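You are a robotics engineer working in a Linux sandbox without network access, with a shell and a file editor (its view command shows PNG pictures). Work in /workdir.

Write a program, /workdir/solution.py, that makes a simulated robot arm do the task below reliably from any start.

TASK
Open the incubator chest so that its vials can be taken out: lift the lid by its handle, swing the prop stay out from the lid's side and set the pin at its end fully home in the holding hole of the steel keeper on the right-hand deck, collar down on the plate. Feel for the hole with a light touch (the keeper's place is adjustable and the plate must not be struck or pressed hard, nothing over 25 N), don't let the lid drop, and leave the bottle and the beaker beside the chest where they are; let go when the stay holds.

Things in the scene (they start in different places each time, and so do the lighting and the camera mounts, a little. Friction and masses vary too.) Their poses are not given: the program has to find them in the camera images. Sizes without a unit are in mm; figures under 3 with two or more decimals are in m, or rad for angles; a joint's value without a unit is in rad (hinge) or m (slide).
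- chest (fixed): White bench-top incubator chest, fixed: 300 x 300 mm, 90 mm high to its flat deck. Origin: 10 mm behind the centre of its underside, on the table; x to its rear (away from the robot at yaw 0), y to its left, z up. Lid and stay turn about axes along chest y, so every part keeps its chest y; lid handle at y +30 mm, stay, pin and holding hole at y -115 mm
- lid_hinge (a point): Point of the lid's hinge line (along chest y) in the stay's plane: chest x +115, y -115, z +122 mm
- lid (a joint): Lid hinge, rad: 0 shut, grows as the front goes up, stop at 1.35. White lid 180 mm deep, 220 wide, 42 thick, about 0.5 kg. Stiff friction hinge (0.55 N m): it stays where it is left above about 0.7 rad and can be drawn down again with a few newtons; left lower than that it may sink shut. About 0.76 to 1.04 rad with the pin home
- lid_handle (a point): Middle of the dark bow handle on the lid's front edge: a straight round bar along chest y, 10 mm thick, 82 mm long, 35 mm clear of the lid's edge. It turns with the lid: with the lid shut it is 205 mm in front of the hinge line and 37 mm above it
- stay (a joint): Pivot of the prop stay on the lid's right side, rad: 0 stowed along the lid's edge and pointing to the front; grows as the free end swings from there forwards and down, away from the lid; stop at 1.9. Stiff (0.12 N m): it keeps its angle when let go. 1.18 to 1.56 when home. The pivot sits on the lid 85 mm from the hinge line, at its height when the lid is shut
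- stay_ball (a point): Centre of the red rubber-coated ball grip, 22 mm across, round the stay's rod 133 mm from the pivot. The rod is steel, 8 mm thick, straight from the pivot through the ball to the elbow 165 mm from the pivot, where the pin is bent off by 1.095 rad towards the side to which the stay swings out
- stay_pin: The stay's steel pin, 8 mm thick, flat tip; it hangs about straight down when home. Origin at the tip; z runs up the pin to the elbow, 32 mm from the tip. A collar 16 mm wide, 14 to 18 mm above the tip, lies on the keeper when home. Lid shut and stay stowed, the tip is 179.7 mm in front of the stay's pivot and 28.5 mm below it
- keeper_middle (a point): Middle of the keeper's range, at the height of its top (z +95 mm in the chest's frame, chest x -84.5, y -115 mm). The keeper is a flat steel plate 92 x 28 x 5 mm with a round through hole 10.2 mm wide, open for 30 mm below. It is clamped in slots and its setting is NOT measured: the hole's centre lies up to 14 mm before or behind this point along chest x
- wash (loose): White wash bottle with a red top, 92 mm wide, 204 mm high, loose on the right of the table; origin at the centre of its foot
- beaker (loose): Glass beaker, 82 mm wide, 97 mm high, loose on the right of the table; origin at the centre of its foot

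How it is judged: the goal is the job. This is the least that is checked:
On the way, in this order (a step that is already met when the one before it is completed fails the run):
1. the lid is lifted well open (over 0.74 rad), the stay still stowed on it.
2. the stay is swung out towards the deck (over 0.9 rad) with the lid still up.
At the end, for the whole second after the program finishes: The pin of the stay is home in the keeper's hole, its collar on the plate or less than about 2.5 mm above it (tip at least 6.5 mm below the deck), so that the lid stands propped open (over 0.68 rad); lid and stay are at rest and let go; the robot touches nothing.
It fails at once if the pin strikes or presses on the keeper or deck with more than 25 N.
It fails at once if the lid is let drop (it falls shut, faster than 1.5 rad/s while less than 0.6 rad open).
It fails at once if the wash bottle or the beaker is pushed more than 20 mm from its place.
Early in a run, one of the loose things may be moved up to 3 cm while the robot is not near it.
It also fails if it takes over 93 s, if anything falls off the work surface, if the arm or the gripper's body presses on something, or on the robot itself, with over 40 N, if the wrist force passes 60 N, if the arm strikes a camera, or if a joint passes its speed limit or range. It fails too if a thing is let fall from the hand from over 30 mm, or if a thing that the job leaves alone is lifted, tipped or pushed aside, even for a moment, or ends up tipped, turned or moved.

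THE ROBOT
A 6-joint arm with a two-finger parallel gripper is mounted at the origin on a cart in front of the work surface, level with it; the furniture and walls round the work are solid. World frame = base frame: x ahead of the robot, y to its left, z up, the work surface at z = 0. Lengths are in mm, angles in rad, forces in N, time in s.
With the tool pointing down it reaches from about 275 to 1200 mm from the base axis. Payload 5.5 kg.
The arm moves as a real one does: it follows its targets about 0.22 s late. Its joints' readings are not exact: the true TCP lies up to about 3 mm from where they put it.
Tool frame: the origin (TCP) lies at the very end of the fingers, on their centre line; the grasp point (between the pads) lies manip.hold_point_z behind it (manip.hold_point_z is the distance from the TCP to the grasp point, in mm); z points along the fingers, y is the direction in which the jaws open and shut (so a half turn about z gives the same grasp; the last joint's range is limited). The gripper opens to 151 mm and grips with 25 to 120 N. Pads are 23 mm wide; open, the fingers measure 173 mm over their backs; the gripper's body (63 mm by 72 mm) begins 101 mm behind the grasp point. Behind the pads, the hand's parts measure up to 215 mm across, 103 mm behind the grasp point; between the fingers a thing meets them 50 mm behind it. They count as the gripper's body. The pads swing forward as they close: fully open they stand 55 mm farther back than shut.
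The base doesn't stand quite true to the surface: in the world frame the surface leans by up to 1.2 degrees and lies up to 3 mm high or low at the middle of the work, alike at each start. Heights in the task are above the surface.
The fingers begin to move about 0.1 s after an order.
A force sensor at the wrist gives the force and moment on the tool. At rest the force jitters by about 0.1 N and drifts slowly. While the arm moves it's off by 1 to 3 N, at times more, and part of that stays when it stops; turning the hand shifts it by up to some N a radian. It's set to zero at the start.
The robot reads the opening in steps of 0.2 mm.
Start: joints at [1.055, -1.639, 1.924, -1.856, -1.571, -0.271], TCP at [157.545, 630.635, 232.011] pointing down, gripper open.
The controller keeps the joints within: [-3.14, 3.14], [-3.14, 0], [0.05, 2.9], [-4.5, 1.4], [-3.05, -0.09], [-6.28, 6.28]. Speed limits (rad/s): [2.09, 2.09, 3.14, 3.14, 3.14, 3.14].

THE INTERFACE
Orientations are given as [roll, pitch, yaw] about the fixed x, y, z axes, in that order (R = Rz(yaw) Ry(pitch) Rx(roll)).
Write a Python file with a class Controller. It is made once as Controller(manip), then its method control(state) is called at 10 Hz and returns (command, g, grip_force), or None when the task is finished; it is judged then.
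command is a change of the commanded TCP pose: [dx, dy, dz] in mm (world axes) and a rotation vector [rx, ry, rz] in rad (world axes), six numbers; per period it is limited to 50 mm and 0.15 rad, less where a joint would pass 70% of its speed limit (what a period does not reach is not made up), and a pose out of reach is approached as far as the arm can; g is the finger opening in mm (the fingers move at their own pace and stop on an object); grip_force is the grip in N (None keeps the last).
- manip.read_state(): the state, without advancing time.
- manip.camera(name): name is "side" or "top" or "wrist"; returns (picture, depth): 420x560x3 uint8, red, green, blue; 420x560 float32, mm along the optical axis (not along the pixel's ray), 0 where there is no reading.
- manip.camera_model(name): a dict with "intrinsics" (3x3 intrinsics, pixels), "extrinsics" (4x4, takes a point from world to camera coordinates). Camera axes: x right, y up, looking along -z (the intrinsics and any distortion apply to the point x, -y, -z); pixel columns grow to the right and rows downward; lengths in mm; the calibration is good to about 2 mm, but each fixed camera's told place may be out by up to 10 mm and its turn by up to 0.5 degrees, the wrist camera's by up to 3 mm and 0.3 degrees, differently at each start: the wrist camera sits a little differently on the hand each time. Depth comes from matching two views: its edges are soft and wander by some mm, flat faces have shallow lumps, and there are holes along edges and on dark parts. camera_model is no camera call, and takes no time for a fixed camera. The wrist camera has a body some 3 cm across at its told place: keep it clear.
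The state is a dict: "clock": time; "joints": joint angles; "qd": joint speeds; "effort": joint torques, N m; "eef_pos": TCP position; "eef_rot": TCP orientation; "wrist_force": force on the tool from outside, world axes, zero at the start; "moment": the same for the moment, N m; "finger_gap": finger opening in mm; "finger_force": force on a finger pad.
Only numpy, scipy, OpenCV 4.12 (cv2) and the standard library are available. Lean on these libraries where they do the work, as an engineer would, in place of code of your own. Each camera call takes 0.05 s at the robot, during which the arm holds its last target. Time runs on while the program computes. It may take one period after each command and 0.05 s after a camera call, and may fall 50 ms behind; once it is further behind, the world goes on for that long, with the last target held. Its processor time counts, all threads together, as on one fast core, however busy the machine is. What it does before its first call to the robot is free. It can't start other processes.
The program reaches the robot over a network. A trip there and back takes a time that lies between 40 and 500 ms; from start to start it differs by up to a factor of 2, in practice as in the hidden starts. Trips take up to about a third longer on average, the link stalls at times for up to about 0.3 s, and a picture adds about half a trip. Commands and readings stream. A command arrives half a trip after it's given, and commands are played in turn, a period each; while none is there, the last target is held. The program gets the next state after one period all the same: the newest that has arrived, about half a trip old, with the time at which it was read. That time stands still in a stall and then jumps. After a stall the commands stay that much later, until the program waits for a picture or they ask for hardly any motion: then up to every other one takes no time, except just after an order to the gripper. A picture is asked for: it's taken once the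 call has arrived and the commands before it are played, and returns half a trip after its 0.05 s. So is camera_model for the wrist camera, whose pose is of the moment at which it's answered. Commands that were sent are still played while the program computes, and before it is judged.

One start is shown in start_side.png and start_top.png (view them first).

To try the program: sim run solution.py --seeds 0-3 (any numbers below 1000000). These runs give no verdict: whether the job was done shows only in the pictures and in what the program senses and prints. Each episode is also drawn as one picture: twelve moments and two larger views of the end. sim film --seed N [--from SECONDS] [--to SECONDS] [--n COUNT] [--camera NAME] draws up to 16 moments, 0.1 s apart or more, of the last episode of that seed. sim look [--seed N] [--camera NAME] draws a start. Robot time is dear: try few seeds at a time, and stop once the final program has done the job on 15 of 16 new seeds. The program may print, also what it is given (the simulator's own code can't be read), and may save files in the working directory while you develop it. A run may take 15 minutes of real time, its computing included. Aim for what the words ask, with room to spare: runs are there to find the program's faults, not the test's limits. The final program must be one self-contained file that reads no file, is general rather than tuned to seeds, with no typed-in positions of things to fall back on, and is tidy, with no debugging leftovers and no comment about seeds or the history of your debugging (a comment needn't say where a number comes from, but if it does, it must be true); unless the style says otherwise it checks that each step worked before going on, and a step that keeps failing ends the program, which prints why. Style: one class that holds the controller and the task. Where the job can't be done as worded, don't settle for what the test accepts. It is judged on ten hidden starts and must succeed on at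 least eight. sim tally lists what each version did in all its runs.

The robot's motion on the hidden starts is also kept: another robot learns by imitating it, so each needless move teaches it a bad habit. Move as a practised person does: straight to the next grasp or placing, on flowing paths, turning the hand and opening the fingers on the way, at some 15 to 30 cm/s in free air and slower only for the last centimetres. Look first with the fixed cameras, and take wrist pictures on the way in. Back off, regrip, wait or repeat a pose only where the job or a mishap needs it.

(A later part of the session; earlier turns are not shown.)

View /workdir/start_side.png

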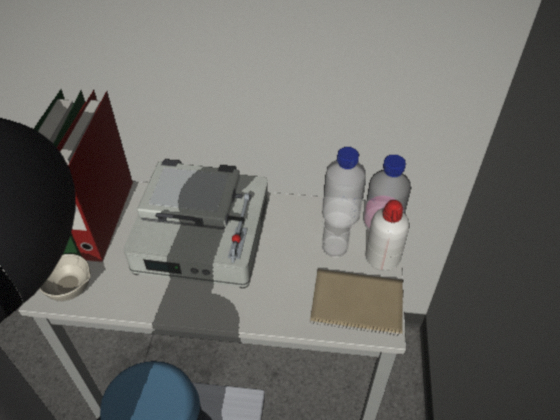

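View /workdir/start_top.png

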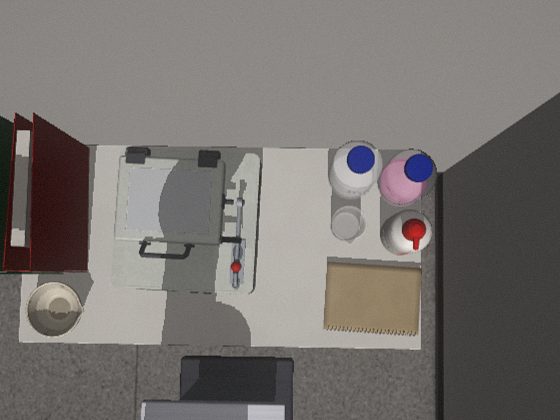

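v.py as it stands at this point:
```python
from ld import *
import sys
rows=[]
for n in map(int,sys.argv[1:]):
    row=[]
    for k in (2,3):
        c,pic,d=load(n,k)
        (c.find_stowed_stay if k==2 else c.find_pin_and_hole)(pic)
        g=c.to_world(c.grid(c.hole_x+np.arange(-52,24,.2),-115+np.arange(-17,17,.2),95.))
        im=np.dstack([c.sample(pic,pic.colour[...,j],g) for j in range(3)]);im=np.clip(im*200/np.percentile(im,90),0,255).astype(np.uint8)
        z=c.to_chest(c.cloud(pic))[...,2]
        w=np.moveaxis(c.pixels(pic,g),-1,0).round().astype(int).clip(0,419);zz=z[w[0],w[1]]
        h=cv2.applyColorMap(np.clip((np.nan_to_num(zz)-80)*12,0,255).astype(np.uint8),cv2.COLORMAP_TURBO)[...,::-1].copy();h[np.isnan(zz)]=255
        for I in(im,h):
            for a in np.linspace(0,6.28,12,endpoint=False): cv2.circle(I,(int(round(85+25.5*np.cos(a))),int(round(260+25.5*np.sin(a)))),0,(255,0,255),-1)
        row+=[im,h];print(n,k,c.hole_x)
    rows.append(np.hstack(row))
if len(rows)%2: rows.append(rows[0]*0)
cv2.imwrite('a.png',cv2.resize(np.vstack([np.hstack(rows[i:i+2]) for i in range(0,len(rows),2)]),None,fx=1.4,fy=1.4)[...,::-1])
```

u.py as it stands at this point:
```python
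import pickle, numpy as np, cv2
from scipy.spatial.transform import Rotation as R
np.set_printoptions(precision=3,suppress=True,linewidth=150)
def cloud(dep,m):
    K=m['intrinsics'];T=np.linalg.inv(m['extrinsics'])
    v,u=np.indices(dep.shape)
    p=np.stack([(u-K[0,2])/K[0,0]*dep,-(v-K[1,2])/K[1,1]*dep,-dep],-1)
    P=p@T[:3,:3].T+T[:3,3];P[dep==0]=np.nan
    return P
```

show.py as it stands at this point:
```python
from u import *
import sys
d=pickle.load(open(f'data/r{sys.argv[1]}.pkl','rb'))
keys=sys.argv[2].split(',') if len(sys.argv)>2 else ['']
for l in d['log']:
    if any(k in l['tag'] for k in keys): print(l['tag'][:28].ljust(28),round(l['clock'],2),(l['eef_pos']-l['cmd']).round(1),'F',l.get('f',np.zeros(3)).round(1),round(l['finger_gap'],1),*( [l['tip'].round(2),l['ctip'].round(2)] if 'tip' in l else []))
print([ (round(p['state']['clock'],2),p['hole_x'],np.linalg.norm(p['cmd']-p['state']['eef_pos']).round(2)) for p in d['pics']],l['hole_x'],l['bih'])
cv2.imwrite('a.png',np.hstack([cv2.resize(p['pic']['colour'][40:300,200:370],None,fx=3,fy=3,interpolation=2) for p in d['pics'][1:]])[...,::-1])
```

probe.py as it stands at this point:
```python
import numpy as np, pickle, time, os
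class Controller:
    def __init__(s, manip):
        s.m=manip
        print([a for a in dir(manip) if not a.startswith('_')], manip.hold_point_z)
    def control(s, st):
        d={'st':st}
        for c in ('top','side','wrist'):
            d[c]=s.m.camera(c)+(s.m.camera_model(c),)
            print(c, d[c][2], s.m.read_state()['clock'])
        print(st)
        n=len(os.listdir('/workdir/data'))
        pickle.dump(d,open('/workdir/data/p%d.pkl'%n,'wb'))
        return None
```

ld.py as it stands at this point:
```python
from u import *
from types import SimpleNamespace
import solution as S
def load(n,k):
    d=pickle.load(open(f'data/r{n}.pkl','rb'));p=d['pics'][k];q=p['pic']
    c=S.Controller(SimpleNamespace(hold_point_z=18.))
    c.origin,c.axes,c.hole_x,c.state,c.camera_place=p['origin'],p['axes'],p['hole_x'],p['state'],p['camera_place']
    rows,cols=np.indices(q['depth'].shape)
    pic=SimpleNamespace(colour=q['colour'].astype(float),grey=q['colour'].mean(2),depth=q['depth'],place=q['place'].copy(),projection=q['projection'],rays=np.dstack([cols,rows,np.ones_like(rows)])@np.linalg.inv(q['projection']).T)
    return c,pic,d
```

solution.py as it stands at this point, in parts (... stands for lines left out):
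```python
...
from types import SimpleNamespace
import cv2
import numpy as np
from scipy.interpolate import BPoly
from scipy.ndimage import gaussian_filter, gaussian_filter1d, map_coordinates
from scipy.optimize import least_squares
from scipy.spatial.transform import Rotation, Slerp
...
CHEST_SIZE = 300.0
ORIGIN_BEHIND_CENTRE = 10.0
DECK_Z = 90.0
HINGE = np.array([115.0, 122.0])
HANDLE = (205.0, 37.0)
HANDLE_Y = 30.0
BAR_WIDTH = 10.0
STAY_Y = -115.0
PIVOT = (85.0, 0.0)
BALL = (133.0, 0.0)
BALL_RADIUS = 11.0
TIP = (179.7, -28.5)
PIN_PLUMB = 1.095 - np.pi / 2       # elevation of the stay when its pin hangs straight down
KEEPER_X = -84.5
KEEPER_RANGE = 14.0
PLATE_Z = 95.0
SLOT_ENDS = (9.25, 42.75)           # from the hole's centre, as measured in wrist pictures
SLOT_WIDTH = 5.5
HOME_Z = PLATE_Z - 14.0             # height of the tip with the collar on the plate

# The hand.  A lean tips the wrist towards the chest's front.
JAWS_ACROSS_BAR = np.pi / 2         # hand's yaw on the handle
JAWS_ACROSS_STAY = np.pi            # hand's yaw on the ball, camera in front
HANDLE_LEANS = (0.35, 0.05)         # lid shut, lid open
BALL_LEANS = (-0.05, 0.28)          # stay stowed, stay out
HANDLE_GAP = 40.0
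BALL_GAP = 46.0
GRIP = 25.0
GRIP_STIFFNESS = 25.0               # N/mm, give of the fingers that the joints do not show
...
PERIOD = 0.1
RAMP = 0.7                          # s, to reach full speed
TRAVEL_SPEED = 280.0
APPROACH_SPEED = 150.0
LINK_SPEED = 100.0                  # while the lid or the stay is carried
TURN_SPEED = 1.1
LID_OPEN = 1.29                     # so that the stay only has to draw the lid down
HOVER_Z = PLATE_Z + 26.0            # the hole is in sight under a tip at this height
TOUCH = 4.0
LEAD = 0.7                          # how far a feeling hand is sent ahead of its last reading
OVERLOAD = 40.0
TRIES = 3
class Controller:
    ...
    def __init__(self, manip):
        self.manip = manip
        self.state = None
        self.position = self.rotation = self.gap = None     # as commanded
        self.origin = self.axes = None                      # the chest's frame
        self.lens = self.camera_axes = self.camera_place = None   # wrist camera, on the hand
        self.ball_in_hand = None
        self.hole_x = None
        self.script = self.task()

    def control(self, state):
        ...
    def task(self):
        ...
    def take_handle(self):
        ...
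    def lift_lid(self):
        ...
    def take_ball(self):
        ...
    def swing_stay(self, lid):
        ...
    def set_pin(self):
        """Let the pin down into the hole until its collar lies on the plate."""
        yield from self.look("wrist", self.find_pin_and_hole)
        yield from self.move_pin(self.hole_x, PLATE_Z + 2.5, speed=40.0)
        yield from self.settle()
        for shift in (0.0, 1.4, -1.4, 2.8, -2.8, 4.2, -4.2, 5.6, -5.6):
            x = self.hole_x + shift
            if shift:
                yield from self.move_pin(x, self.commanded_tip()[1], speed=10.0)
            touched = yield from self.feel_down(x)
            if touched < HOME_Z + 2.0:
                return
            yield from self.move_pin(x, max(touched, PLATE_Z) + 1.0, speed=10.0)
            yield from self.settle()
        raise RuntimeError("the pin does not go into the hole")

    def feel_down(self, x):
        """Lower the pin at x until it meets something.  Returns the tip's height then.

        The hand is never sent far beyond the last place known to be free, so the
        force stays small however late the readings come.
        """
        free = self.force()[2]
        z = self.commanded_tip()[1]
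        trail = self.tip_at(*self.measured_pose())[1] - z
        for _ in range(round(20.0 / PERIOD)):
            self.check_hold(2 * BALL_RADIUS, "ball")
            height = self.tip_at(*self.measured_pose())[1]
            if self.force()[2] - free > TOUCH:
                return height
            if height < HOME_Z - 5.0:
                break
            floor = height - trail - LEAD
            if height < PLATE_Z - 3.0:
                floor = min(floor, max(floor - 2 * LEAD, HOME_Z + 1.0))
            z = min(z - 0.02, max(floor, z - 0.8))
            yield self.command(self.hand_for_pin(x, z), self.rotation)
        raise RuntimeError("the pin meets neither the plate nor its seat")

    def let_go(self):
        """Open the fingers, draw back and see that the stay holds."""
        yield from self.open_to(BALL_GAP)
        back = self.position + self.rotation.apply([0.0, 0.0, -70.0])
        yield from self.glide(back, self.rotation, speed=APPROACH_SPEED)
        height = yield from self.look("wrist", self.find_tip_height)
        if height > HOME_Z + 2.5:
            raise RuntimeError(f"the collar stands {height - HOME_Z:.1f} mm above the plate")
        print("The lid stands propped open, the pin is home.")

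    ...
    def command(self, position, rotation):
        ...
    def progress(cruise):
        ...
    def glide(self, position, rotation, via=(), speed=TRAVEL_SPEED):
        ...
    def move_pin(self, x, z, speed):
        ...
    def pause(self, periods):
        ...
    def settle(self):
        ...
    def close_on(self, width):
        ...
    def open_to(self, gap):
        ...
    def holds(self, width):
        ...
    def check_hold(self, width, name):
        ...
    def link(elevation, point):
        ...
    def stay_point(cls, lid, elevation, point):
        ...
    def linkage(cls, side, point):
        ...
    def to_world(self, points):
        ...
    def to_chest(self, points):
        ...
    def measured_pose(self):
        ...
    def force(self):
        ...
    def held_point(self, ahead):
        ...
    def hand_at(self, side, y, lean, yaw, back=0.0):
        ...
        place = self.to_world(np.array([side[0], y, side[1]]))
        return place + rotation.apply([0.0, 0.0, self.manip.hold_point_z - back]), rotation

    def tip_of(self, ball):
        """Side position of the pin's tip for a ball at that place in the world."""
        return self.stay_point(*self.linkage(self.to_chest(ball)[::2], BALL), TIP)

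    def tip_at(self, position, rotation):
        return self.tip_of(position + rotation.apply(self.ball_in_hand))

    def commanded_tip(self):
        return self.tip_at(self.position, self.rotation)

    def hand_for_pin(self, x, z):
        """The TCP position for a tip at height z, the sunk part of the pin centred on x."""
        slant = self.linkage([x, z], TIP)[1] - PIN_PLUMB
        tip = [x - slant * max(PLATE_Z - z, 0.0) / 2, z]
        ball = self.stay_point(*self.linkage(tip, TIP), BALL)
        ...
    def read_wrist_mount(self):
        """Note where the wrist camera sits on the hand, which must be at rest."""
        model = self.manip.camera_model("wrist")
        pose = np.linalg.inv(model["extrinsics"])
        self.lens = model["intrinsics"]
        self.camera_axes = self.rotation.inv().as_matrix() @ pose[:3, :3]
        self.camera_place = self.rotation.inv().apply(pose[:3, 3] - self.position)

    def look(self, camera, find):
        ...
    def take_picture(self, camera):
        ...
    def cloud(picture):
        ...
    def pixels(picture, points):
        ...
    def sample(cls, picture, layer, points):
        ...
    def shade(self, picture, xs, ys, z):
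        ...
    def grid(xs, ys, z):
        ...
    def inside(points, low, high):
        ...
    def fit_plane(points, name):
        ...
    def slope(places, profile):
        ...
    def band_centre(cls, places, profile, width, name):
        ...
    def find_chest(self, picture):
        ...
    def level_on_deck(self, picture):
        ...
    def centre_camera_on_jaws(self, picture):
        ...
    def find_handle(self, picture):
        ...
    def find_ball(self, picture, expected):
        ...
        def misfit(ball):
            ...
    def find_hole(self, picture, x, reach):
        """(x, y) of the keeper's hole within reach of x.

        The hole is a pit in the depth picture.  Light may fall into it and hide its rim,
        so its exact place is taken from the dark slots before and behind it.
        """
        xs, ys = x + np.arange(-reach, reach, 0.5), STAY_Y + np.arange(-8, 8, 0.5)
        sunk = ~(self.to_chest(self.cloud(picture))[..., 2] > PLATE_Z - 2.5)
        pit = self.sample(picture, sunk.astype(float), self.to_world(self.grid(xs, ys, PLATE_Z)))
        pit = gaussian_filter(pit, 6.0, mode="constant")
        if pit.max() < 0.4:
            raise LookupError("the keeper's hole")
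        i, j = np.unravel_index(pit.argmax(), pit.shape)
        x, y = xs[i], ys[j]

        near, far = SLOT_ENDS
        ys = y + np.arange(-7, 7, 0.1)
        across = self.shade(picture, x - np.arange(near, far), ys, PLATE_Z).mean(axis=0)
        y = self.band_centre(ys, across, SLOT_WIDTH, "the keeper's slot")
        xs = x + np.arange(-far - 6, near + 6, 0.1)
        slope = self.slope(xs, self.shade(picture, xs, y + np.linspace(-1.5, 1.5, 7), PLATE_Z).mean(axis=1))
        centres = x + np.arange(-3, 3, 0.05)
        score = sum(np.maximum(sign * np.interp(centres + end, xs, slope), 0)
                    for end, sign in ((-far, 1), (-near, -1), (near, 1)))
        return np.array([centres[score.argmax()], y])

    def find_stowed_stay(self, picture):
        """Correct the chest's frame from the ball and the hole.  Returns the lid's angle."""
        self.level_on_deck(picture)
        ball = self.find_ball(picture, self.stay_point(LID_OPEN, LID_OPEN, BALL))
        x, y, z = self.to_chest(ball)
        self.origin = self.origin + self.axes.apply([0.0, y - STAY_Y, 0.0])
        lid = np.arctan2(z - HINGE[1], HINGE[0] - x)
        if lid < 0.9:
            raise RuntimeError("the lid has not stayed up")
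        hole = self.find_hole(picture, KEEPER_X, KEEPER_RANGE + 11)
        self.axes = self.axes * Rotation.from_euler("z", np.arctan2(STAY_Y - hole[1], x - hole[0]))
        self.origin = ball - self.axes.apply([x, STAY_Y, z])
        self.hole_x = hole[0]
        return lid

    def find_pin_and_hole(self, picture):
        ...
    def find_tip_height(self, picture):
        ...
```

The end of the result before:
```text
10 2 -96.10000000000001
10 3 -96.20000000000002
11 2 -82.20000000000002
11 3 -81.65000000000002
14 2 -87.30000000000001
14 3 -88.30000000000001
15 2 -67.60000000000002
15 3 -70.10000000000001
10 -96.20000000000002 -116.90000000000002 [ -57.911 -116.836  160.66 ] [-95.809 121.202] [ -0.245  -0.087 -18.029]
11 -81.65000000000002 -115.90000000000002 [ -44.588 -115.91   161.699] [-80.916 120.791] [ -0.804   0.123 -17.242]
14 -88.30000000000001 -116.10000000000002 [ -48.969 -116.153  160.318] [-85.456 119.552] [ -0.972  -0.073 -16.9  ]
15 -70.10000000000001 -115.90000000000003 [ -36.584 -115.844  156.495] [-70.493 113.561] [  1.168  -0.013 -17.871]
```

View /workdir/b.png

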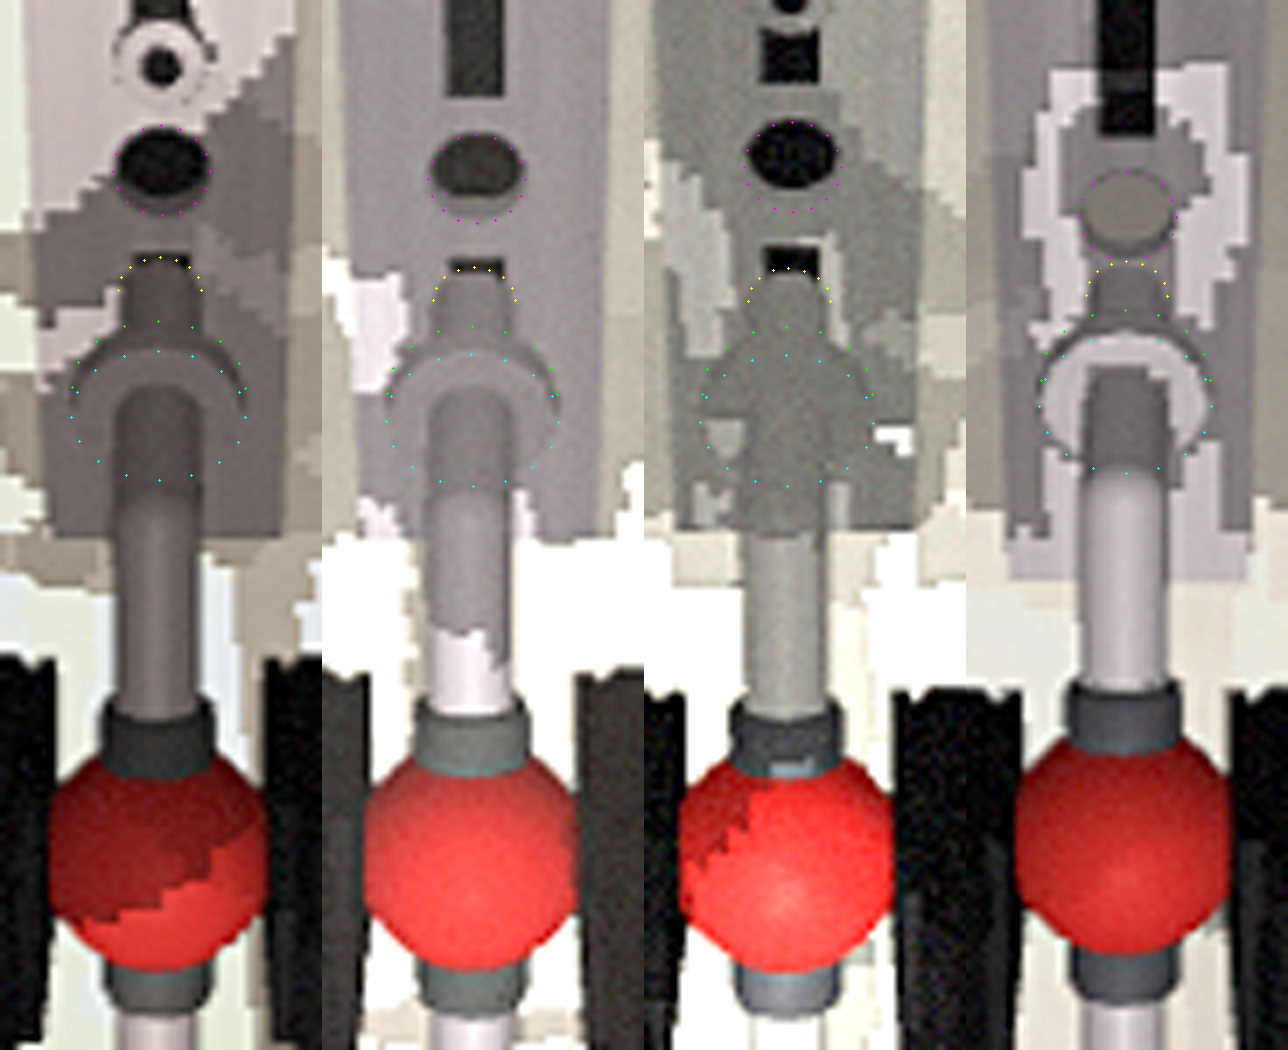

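```bash
cd /workdir; python3 - <<'E'
s=open('solution.py').read()
a=s.index('        xs = x + np.arange(-far - 6');b=s.index('    def find_stowed_stay')
s=s[:a]+'''        xs = x + np.arange(-far - 7, -near + 7, 0.1)
        slope = self.slope(xs, self.shade(picture, xs, y + np.linspace(-1.5, 1.5, 7), PLATE_Z).mean(axis=1))
        centres = x + np.arange(-4, 4, 0.05)
        found = [centres[np.argmax(sign * np.interp(centres - end, xs, slope))]
                 for end, sign in ((far, 1), (near, -1)) if abs(x - end - SCREW_X) > 10]
        print("ends", x, found)
        return np.array([np.mean(found), y])

'''+s[b:]
s=s.replace("so its exact place is taken from the dark slots before and behind it.","so its exact place is taken from the dark slot in front of it: from those of the\n        slot's ends that the clamping screw leaves uncovered.")
s=s.replace("SLOT_ENDS = (9.25, 42.75)           # from the hole's centre, as measured in wrist pictures\nSLOT_WIDTH = 5.5\n","SLOT_ENDS = (9.25, 42.75)           # of the keeper's front slot, from the hole's centre\nSLOT_WIDTH = 5.5\nSCREW_X = KEEPER_X - 26.0           # the clamping screw in that slot\n")
a=s.index('    def feel_down');b=s.index('    def let_go')
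s=s[:a]+'''    def feel_down(self, x):
        """Lower the pin at x until it meets something.  Returns the tip's height then.

        The hand is never sent far beyond the last place known to be free, so the
        force stays small however late the readings come.
        """
        free = self.force()[2]
        sag = self.measured_tip() - self.commanded_tip()    # from the friction of the joints
        z = self.commanded_tip()[1]
        for _ in range(round(25.0 / PERIOD)):
            self.check_hold(2 * BALL_RADIUS, "ball")
            height = self.measured_tip()[1]
            if self.force()[2] - free > TOUCH:
                return height
            if height < HOME_Z - 4.0:
                break
            goal = height - LEAD
            if height < PLATE_Z - 2.5:      # in the hole: nothing to meet before the collar
                goal = min(goal, max(height - 4 * LEAD, HOME_Z + 1.0))
            z -= np.clip(z + sag[1] - goal, 0.02, 1.0)
            yield self.command(self.hand_for_pin(x - sag[0], z), self.rotation)
        raise RuntimeError("the pin meets neither the plate nor its seat")

'''+s[b:]
s=s.replace('''    def tip_at(self, position, rotation):
        return self.tip_of(position + rotation.apply(self.ball_in_hand))

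    def commanded_tip(self):
        return self.tip_at(self.position, self.rotation)
''','''    def measured_tip(self):
        position, rotation = self.measured_pose()
        return self.tip_of(position + rotation.apply(self.ball_in_hand))

    def commanded_tip(self):
        return self.tip_of(self.position + self.rotation.apply(self.ball_in_hand))
''')
s=s.replace("self.move_pin(self.hole_x, PLATE_Z + 2.5, speed=40.0)","self.move_pin(self.hole_x, PLATE_Z + 2.0, speed=60.0)")
open('solution.py','w').write(s)
w=open('wrap.txt').read().replace("s.tip_at(*s.measured_pose())","s.measured_tip()")
w=w.replace("    def control(s, st):","    def find_tip_height(s,p):\n        h=super().find_tip_height(p); print('final tip',round(h,2)); return h\n    def feel_down(s,x):\n        h=yield from super().feel_down(x); print('touch',round(x,2),round(h,2)); return h\n    def control(s, st):")
open('wrap.txt','w').write(w)
E
python3 v.py 10 11 14 15
```

```text
ends -96.5 [np.float64(-96.20000000000002)]
10 2 -96.20000000000002
ends -97.5 [np.float64(-95.60000000000002)]
10 3 -95.60000000000002
ends -82.0 [np.float64(-81.90000000000002), np.float64(-82.4)]
11 2 -82.15
ends -82.75 [np.float64(-81.45000000000002), np.float64(-81.75000000000001)]
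11 3 -81.60000000000002
ends -87.5 [np.float64(-87.20000000000002), np.float64(-87.60000000000001)]
14 2 -87.4
ends -89.0 [np.float64(-88.20000000000002), np.float64(-88.60000000000002)]
14 3 -88.40000000000002
ends -69.0 [np.float64(-69.60000000000001)]
15 2 -69.60000000000001
ends -71.0 [np.float64(-70.10000000000002)]
15 3 -70.10000000000002
```

```bash
cd /workdir; sed -i '/print("ends"/d' solution.py
cat > summ.py <<'E'
from u import *
import sys,itertools
for n in sys.argv[1:]:
    d=pickle.load(open(f'data/r{n}.pkl','rb'));L=d['log'];o=[]
    key=lambda l:(l['tag'].split('/')[0] if 'feel' not in l['tag'] else 'feel')
    for k,g in itertools.groupby(L,key):
        g=list(g);o.append(f"{k}@{g[0]['clock']:.1f}:{max(np.linalg.norm(l['wrist_force']) for l in g):.0f}N")
    fe=[l for l in L if 'feel' in l['tag']]
    print(n,' '.join(o))
    print('   chest',L[-1]['origin'].round(0),L[-1]['axes'].as_euler('xyz',degrees=True).round(1),'cam y',np.round(d['pics'][-1]['camera_place'][1],1),'hole',[p['hole_x'] and round(p['hole_x'],1) for p in d['pics'][3:]],'bih',L[-1]['bih'],'pics',len(d['pics']),'maxdt',np.diff([l['clock'] for l in L]).max().round(2))
    if fe:
        f=np.array([l['f'] for l in fe if l['tip'][1]>82.5]);print('   feel fx',f[:,0].min().round(1),f[:,0].max().round(1),'fz',f[:,2].min().round(1),f[:,2].max().round(1),'hover',[l['tip'] for l in L if 'tip' in l][0].round(1),'end F',np.max([l['f'][2] for l in L if 'let_go' in l['tag']] or [0]).round(1))
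E
cat solution.py wrap.txt > dev.py; sim run dev.py --seeds 8-11; python3 summ.py 16 17 18 19
```

```text
seed 8: ran (25.42 s, 0.17 s of it while the program computed)
  peaks (forces smoothed over 0.04 s; joint_speed as a share of its limit): {'wrist_N': 14.95, 'joint_speed': 0.42}
  printed:
    touch -70.2 80.43
    final tip 80.67
    The lid stands propped open, the pin is home.
    saved r19
seed 9: ran (25.37 s, 0.23 s of it while the program computed)
  peaks (forces smoothed over 0.04 s; joint_speed as a share of its limit): {'wrist_N': 13.96, 'joint_speed': 0.41}
  printed:
    touch -75.4 80.85
    final tip 81.39
    The lid stands propped open, the pin is home.
    saved r18
seed 10: ran (25.62 s, 0.18 s of it while the program computed)
  peaks (forces smoothed over 0.04 s; joint_speed as a share of its limit): {'wrist_N': 17.35, 'joint_speed': 0.42}
  printed:
    touch -78.2 79.94
    final tip 79.93
    The lid stands propped open, the pin is home.
    saved r17
seed 11: ran (25.17 s, 0.23 s of it while the program computed)
  peaks (forces smoothed over 0.04 s; joint_speed as a share of its limit): {'wrist_N': 32.54, 'joint_speed': 0.42}
  printed:
    touch -93.0 81.34
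    final tip 81.4
    The lid stands propped open, the pin is home.
    saved r16
seed 8 drawn, picture: /workdir/pics/film_20_8.png
seed 9 drawn, picture: /workdir/pics/film_20_9.png
seed 10 drawn, picture: /workdir/pics/film_20_10.png
seed 11 drawn, picture: /workdir/pics/film_20_11.png
4 run
16 take_handle@0.2:2N lift_lid@5.5:36N take_ball@9.2:1N swing_stay@13.8:7N set_pin@16.3:6N feel@18.1:7N let_go@22.0:11N @23.8:0N
   chest [541.  24.   3.] [  0.8   0.6 -10.2] cam y 1.4 hole [np.float64(-93.1), np.float64(-93.0)] bih [ -0.46   -0.106 -17.293] pics 5 maxdt 0.24
   feel fx 3.6 4.5 fz 0.8 1.3 hover [-91.8 118.4] end F 10.7
17 take_handle@0.2:2N lift_lid@5.5:18N take_ball@9.2:2N swing_stay@13.6:6N set_pin@16.3:5N feel@18.1:4N let_go@22.4:10N @24.2:0N
   chest [576.  -7.   2.] [ 0.5  0.4 -7.4] cam y 4.6 hole [np.float64(-78.6), np.float64(-78.2)] bih [ -1.063   0.052 -15.547] pics 5 maxdt 0.24
   feel fx 3.6 4.2 fz 0.7 1.2 hover [-75.7 117.8] end F 9.8
18 take_handle@0.1:2N lift_lid@5.6:14N take_ball@9.3:1N swing_stay@13.7:5N set_pin@16.4:5N feel@18.2:5N let_go@22.2:13N @24.0:0N
   chest [572.   1.   3.] [0.8 0.6 5.4] cam y 1.2 hole [np.float64(-76.3), np.float64(-75.4)] bih [ -1.131   0.063 -16.976] pics 5 maxdt 0.24
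   feel fx 3.6 4.4 fz 1.0 1.5 hover [-74.3 120.6] end F 12.4
19 take_handle@0.1:2N lift_lid@5.5:15N take_ball@9.2:2N swing_stay@13.7:5N set_pin@16.6:7N feel@18.2:6N let_go@22.2:10N @24.1:1N
   chest [545.  72.   5.] [0.9 0.4 5.6] cam y 3.2 hole [np.float64(-69.5), np.float64(-70.2)] bih [ -1.354  -0.19  -15.243] pics 5 maxdt 0.3
   feel fx 4.9 5.8 fz 1.3 1.7 hover [-66.2 115.6] end F 10.2
```

```bash
cd /workdir; python3 show.py 17 lift,take_handle/close | cut -c1-90 | head -50; python3 show.py 16 lift,take_handle/close | cut -c1-90 | head -50
```

View /workdir/a.png

```text
take_handle/close_on/pause   4.9 [-3.   0.5  6.9] F [-0.3  0.2 -0.4] 39.9
take_handle/close_on/pause   5.0 [-1.5  0.2  3.2] F [-0.1 -0.2 -0.2] 39.9
take_handle/close_on/pause   5.1 [-0.7  0.1  1.4] F [-0.  -0.2 -0.4] 39.9
take_handle/close_on/pause   5.2 [-0.3  0.1  0.6] F [-0.2  0.  -0.2] 39.9
take_handle/close_on/pause   5.3 [-0.1  0.   0.2] F [ 0.  -0.2 -0.1] 34.9
take_handle/close_on/pause   5.4 [-0.1  0.   0.1] F [ 0.1 -0.1 -0.1] 19.0
lift_lid                     5.5 [ 0.3 -0.1  0.4] F [-3.7  0.7  6.1] 8.1
lift_lid                     5.6 [ 0.1 -0.  -0.7] F [-2.9  0.6  5.7] 8.1
lift_lid                     5.7 [-0.4  0.1 -3.5] F [-2.9  0.5  5.2] 8.1
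lift_lid                     5.8 [-1.4  0.3 -8.3] F [1.2 0.  0.3] 8.1
lift_lid                     5.9 [ -3.2   0.6 -14.9] F [ 8.5 -0.8 -7.9] 8.1
lift_lid                     6.0 [ -5.2   1.  -21.6] F [ 8.  -0.5 -8. ] 8.1
lift_lid                     6.1 [ -7.5   1.4 -27.4] F [ 6.4 -0.8 -8.2] 8.1
lift_lid                     6.2 [ -9.8   1.8 -31.5] F [ 3.9 -0.5 -8.7] 8.1
lift_lid                     6.3 [-12.    2.2 -33.9] F [ 1.   0.4 -8.7] 8.1
lift_lid                     6.4 [-14.    2.5 -34.8] F [-3.4  1.6 -6.4] 8.1
lift_lid                     6.5 [-15.8   2.8 -34.9] F [-7.4  2.5 -5.2] 8.1
lift_lid                     6.6 [-17.5   3.  -34.5] F [-11.2   3.3  -3.7] 8.1
lift_lid                     6.7 [-19.2   3.3 -33.8] F [-12.4   3.8  -1.7] 8.1
lift_lid                     6.8 [-20.7   3.5 -32.9] F [-14.3   4.9  -0.5] 8.1
lift_lid                     6.9 [-22.1   3.7 -31.9] F [-16.1   5.3   1.2] 8.1
lift_lid                     7.0 [-23.5   3.9 -30.7] F [-16.7   6.4   1.3] 8.1
lift_lid                     7.1 [-24.9   4.  -29.4] F [-15.8   6.6   2.3] 8.1
lift_lid                     7.2 [-26.1   4.2 -28. ] F [-14.5   6.7   2. ] 8.1
lift_lid                     7.3 [-27.3   4.3 -26.6] F [-14.2   6.8   2.8] 8.1
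lift_lid                     7.4 [-28.5   4.5 -25.1] F [-12.9   8.3   3.4] 8.1
lift_lid                     7.5 [-29.5   4.6 -23.6] F [-12.2   8.4   2.9] 8.1
lift_lid                     7.6 [-30.5   4.8 -22.1] F [-12.4   8.3   3.3] 8.1
lift_lid                     7.7 [-31.5   4.9 -20.5] F [-10.    8.2   3. ] 8.1
lift_lid                     7.8 [-32.4   5.  -18.9] F [-9.9  8.8  2.4] 8.1
lift_lid                     7.9 [-33.2   5.1 -17.2] F [-9.   8.4  2.4] 8.1
lift_lid                     8.0 [-33.9   5.2 -15.5] F [-9.3  8.   2.9] 8.1
lift_lid                     8.1 [-34.5   5.2 -13.8] F [-9.   9.4  3.6] 8.1
lift_lid                     8.2 [-34.9   5.3 -12. ] F [-9.   9.5  3.5] 8.1
lift_lid                     8.3 [-34.3   5.2 -10.1] F [-7.9  9.   3.9] 8.1
lift_lid                     8.4 [-32.    4.8  -8. ] F [-7.8  9.2  3.4] 8.1
lift_lid                     8.5 [-27.7   4.2  -5.8] F [-6.2  8.5  2.9] 8.1
lift_lid                     8.6 [-21.7   3.3  -4. ] F [-6.6  8.6  3.6] 8.1
lift_lid                     8.7 [-15.2   2.3  -2.5] F [-6.2  8.2  3.1] 8.1
lift_lid                     8.8 [-9.3  1.5 -1.4] F [-5.7  7.   2. ] 8.1
lift_lid/pause               8.9 [-5.1  1.  -0.7] F [-5.9  6.5  3. ] 8.1
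lift_lid/open_to/pause       9.0 [-2.6  0.7 -0.4] F [-5.5  5.5  3. ] 8.1
lift_lid/open_to/pause       9.1 [-1.3  0.5 -0.2] F [-5.3  4.1  2.8] 8.1
[(0.16, None, np.float64(0.01)), (3.8, None, np.float64(0.15)), (11.84, None, np.float64(0
take_handle/close_on/pause   4.95 [-3.7  0.6  6.4] F [ 0.5 -0.3 -0.7] 39.9
take_handle/close_on/pause   5.05 [-1.8  0.3  3. ] F [-0.1 -0.4 -0.2] 39.9
take_handle/close_on/pause   5.15 [-0.8  0.1  1.3] F [-0.2  0.   0.1] 39.9
take_handle/close_on/pause   5.25 [-0.4  0.   0.5] F [-0.  -0.2 -0. ] 39.9
take_handle/close_on/pause   5.35 [-0.2  0.   0.2] F [-0.1 -0.  -0. ] 34.9
take_handle/close_on/pause   5.45 [-0.1 -0.   0.1] F [-0.1 -0.1  0.1] 19.0
lift_lid                     5.55 [-0.  -0.  -0.4] F [-29.4   0.5  20.8] 8.6
lift_lid                     5.65 [ 0.1 -0.  -1.5] F [-27.1  -0.3  18.4] 8.6
lift_lid                     5.75 [-0.2  0.1 -4.3] F [-23.7  -0.5  16. ] 8.6
lift_lid                     5.85 [-1.2  0.3 -9.2] F [-11.4  -1.    5.1] 8.4
lift_lid                     5.95 [ -3.    0.7 -15.7] F [ 3.6 -1.5 -7. ] 8.3
lift_lid                     6.05 [ -5.    1.1 -22.2] F [ 6.1 -0.9 -7.9] 8.3
lift_lid                     6.15 [ -7.3   1.5 -27.8] F [ 7.4  0.  -8.1] 8.1
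lift_lid                     6.25 [ -9.6   1.9 -31.7] F [ 6.7  0.3 -9.4] 8.1
lift_lid                     6.35 [-11.7   2.3 -33.9] F [ 4.6  0.1 -9.3] 8.1
lift_lid                     6.45 [-13.6   2.7 -34.7] F [ 1.5  0.9 -8.3] 8.1
lift_lid                     6.55 [-15.4   2.9 -34.7] F [-0.4  1.8 -7.8] 8.1
lift_lid                     6.65 [-17.1   3.2 -34.2] F [-1.3  2.1 -6.9] 8.1
lift_lid                     6.75 [-18.7   3.5 -33.4] F [-2.1  2.2 -5.8] 8.1
lift_lid                     6.85 [-20.2   3.7 -32.5] F [-2.   2.2 -6.7] 8.1
lift_lid                     6.95 [-21.7   3.9 -31.4] F [-1.4  1.7 -6.8] 8.1
lift_lid                     7.05 [-23.1   4.2 -30.3] F [-2.6  1.9 -6.9] 8.1
lift_lid                     7.15 [-24.5   4.4 -29.1] F [-1.7  1.8 -6.7] 8.1
lift_lid                     7.25 [-25.8   4.6 -27.9] F [-2.   1.9 -6.3] 8.1
lift_lid                     7.35 [-27.1   4.8 -26.5] F [-3.8  1.4 -7.2] 8.1
lift_lid                     7.45 [-28.3   4.9 -25.2] F [-3.3  1.2 -5.9] 8.1
lift_lid                     7.55 [-29.4   5.1 -23.7] F [-3.9  0.7 -5.8] 8.1
lift_lid                     7.65 [-30.4   5.2 -22.2] F [-3.7  1.1 -4.5] 8.1
lift_lid                     7.75 [-31.3   5.4 -20.7] F [-5.1  0.4 -3.8] 8.1
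lift_lid                     7.85 [-32.2   5.5 -19.1] F [-5.5  0.3 -3.1] 8.1
lift_lid                     7.95 [-33.    5.6 -17.5] F [-5.2  0.7 -3.5] 8.1
lift_lid                     8.05 [-33.7   5.7 -15.8] F [-5.1 -0.8 -3.8] 8.1
lift_lid                     8.15 [-34.3   5.8 -14.1] F [-4.1  0.3 -3.7] 8.1
lift_lid                     8.25 [-34.8   5.8 -12.3] F [-5.  -0.6 -3.1] 8.1
lift_lid                     8.35 [-34.2   5.7 -10.4] F [-5.  -1.2 -3.1] 8.1
lift_lid                     8.45 [-31.9   5.3  -8.3] F [-5.2 -0.9 -2.6] 8.1
lift_lid                     8.55 [-27.6   4.6  -6.1] F [-4.4 -1.5 -2.1] 8.1
lift_lid                     8.65 [-21.7   3.6  -4.2] F [-4.5 -1.2 -1.3] 8.1
lift_lid                     8.75 [-15.2   2.5  -2.6] F [-4.7 -1.2 -1.5] 8.1
lift_lid                     8.85 [-9.4  1.5 -1.5] F [-4.3 -1.4 -0.5] 8.1
lift_lid/pause               8.95 [-5.3  0.8 -0.9] F [-4.6 -1.5 -0.2] 8.1
lift_lid/open_to/pause       9.05 [-2.7  0.4 -0.5] F [-4.7 -1.1  0.7] 8.1
lift_lid/open_to/pause       9.15 [-1.4  0.2 -0.4] F [-4.5 -1.2  0.8] 8.1
[(0.17, None, np.float64(0.03)), (3.7, None, np.float64(0.13)), (11.89, None, np.float64(0
```

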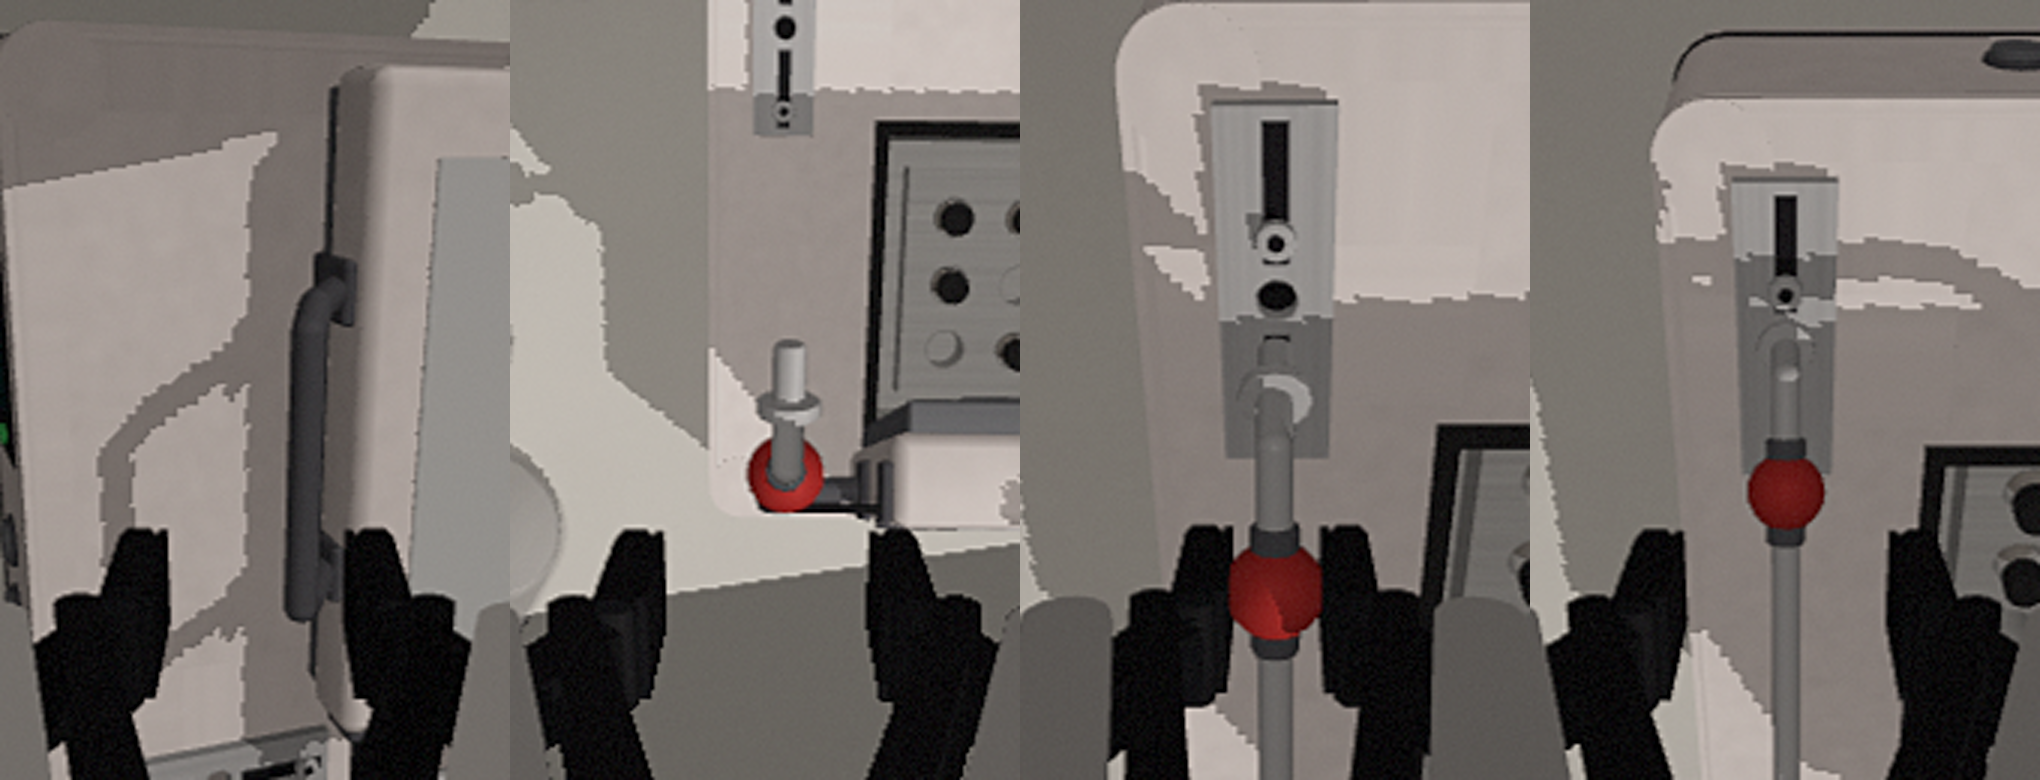

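```bash
cd /workdir; cat > v3.py <<'E'
from ld import *
import sys
out=[]
for n in map(int,sys.argv[1:]):
    c,pic,d=load(n,1);o0=c.origin.copy();c.find_handle(pic)
    xs=-90+np.arange(-16,16,.1);ys=30+np.arange(-20,21)
    g=c.sample(pic,pic.grey,c.to_world(c.grid(xs,ys,159.))).mean(1);sl=c.slope(xs,g);sl2=c.slope(xs,np.log(g+10))
    a=(xs<-92)&(xs>-98);b=(xs>-88)&(xs<-82)
    pts=c.to_chest(c.cloud(pic));bar=pts[c.inside(pts,[-115,10,155],[-65,50,171])]
    from scipy.optimize import least_squares
    r=least_squares(lambda v:np.hypot(bar[:,0]-v[0],bar[:,2]-v[1])-5,[-90,159],loss='cauchy',f_scale=.5).x
    f=[l['f'] for l in d['log'] if 'lift' in l['tag']][1]
    print(n,'shift',c.axes.inv().apply(c.origin-o0).round(1),'lin edges',(xs[a][sl[a].argmin()]+90).round(1),(xs[b][sl[b].argmax()]+90).round(1),'log',(xs[a][sl2[a].argmin()]+90).round(1),(xs[b][sl2[b].argmax()]+90).round(1),'depth fit',r-[-90,159],'F',f.round(0),'camy',c.camera_place[1].round(2))
    G=c.to_world(c.grid(-90+np.arange(-16,16,.15),30+np.arange(-20,20,.15),159.))
    im=np.dstack([c.sample(pic,pic.colour[...,j],G) for j in range(3)]).transpose(1,0,2);im=np.clip(im*1.5,0,255).astype(np.uint8).copy();im[::6,[73,140]]=255,0,0
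    out.append(im)
while len(out)%8: out.append(out[0]*0)
cv2.imwrite('b.png',np.vstack([np.hstack(out[i:i+8]) for i in range(0,len(out),8)])[...,::-1])
E
python3 v3.py 10 11 14 15 16 17 18 19
```

View /workdir/b.png

```text
10 shift [0.7 1.2 6.2] lin edges -5.2 5.0 log -4.9 4.9 depth fit [-0.258  0.008] F [-8.  0.  8.] camy 1.69
11 shift [8.6 0.8 5.3] lin edges -5.3 5.0 log -5.0 5.0 depth fit [-0.562 -0.143] F [-12.   0.  11.] camy 2.68
14 shift [-3.   0.7 -0.2] lin edges -5.0 5.1 log -4.8 4.9 depth fit [-0.056  0.066] F [-5.  0.  7.] camy 3.18
15 shift [-0.2  1.  -2.5] lin edges -5.2 5.1 log -4.9 5.0 depth fit [-0.364 -0.17 ] F [-5.  1.  7.] camy 1.67
16 shift [15.   0.9 -2.3] lin edges -5.9 5.6 log -5.7 5.5 depth fit [-0.999 -0.059] F [-27.  -0.  18.] camy 1.39
17 shift [0.7 1.  5.2] lin edges -5.0 4.9 log -4.7 4.9 depth fit [ 0.008 -0.411] F [-3.  1.  6.] camy 4.58
18 shift [-11.4   1.5   1.5] lin edges -5.2 5.2 log -5.0 5.1 depth fit [-0.3   -0.086] F [-10.   3.   9.] camy 1.19
19 shift [ 0.5  1.2 -2.1] lin edges -5.2 5.0 log -5.0 5.0 depth fit [-0.303 -0.373] F [-11.   2.   9.] camy 3.19
```

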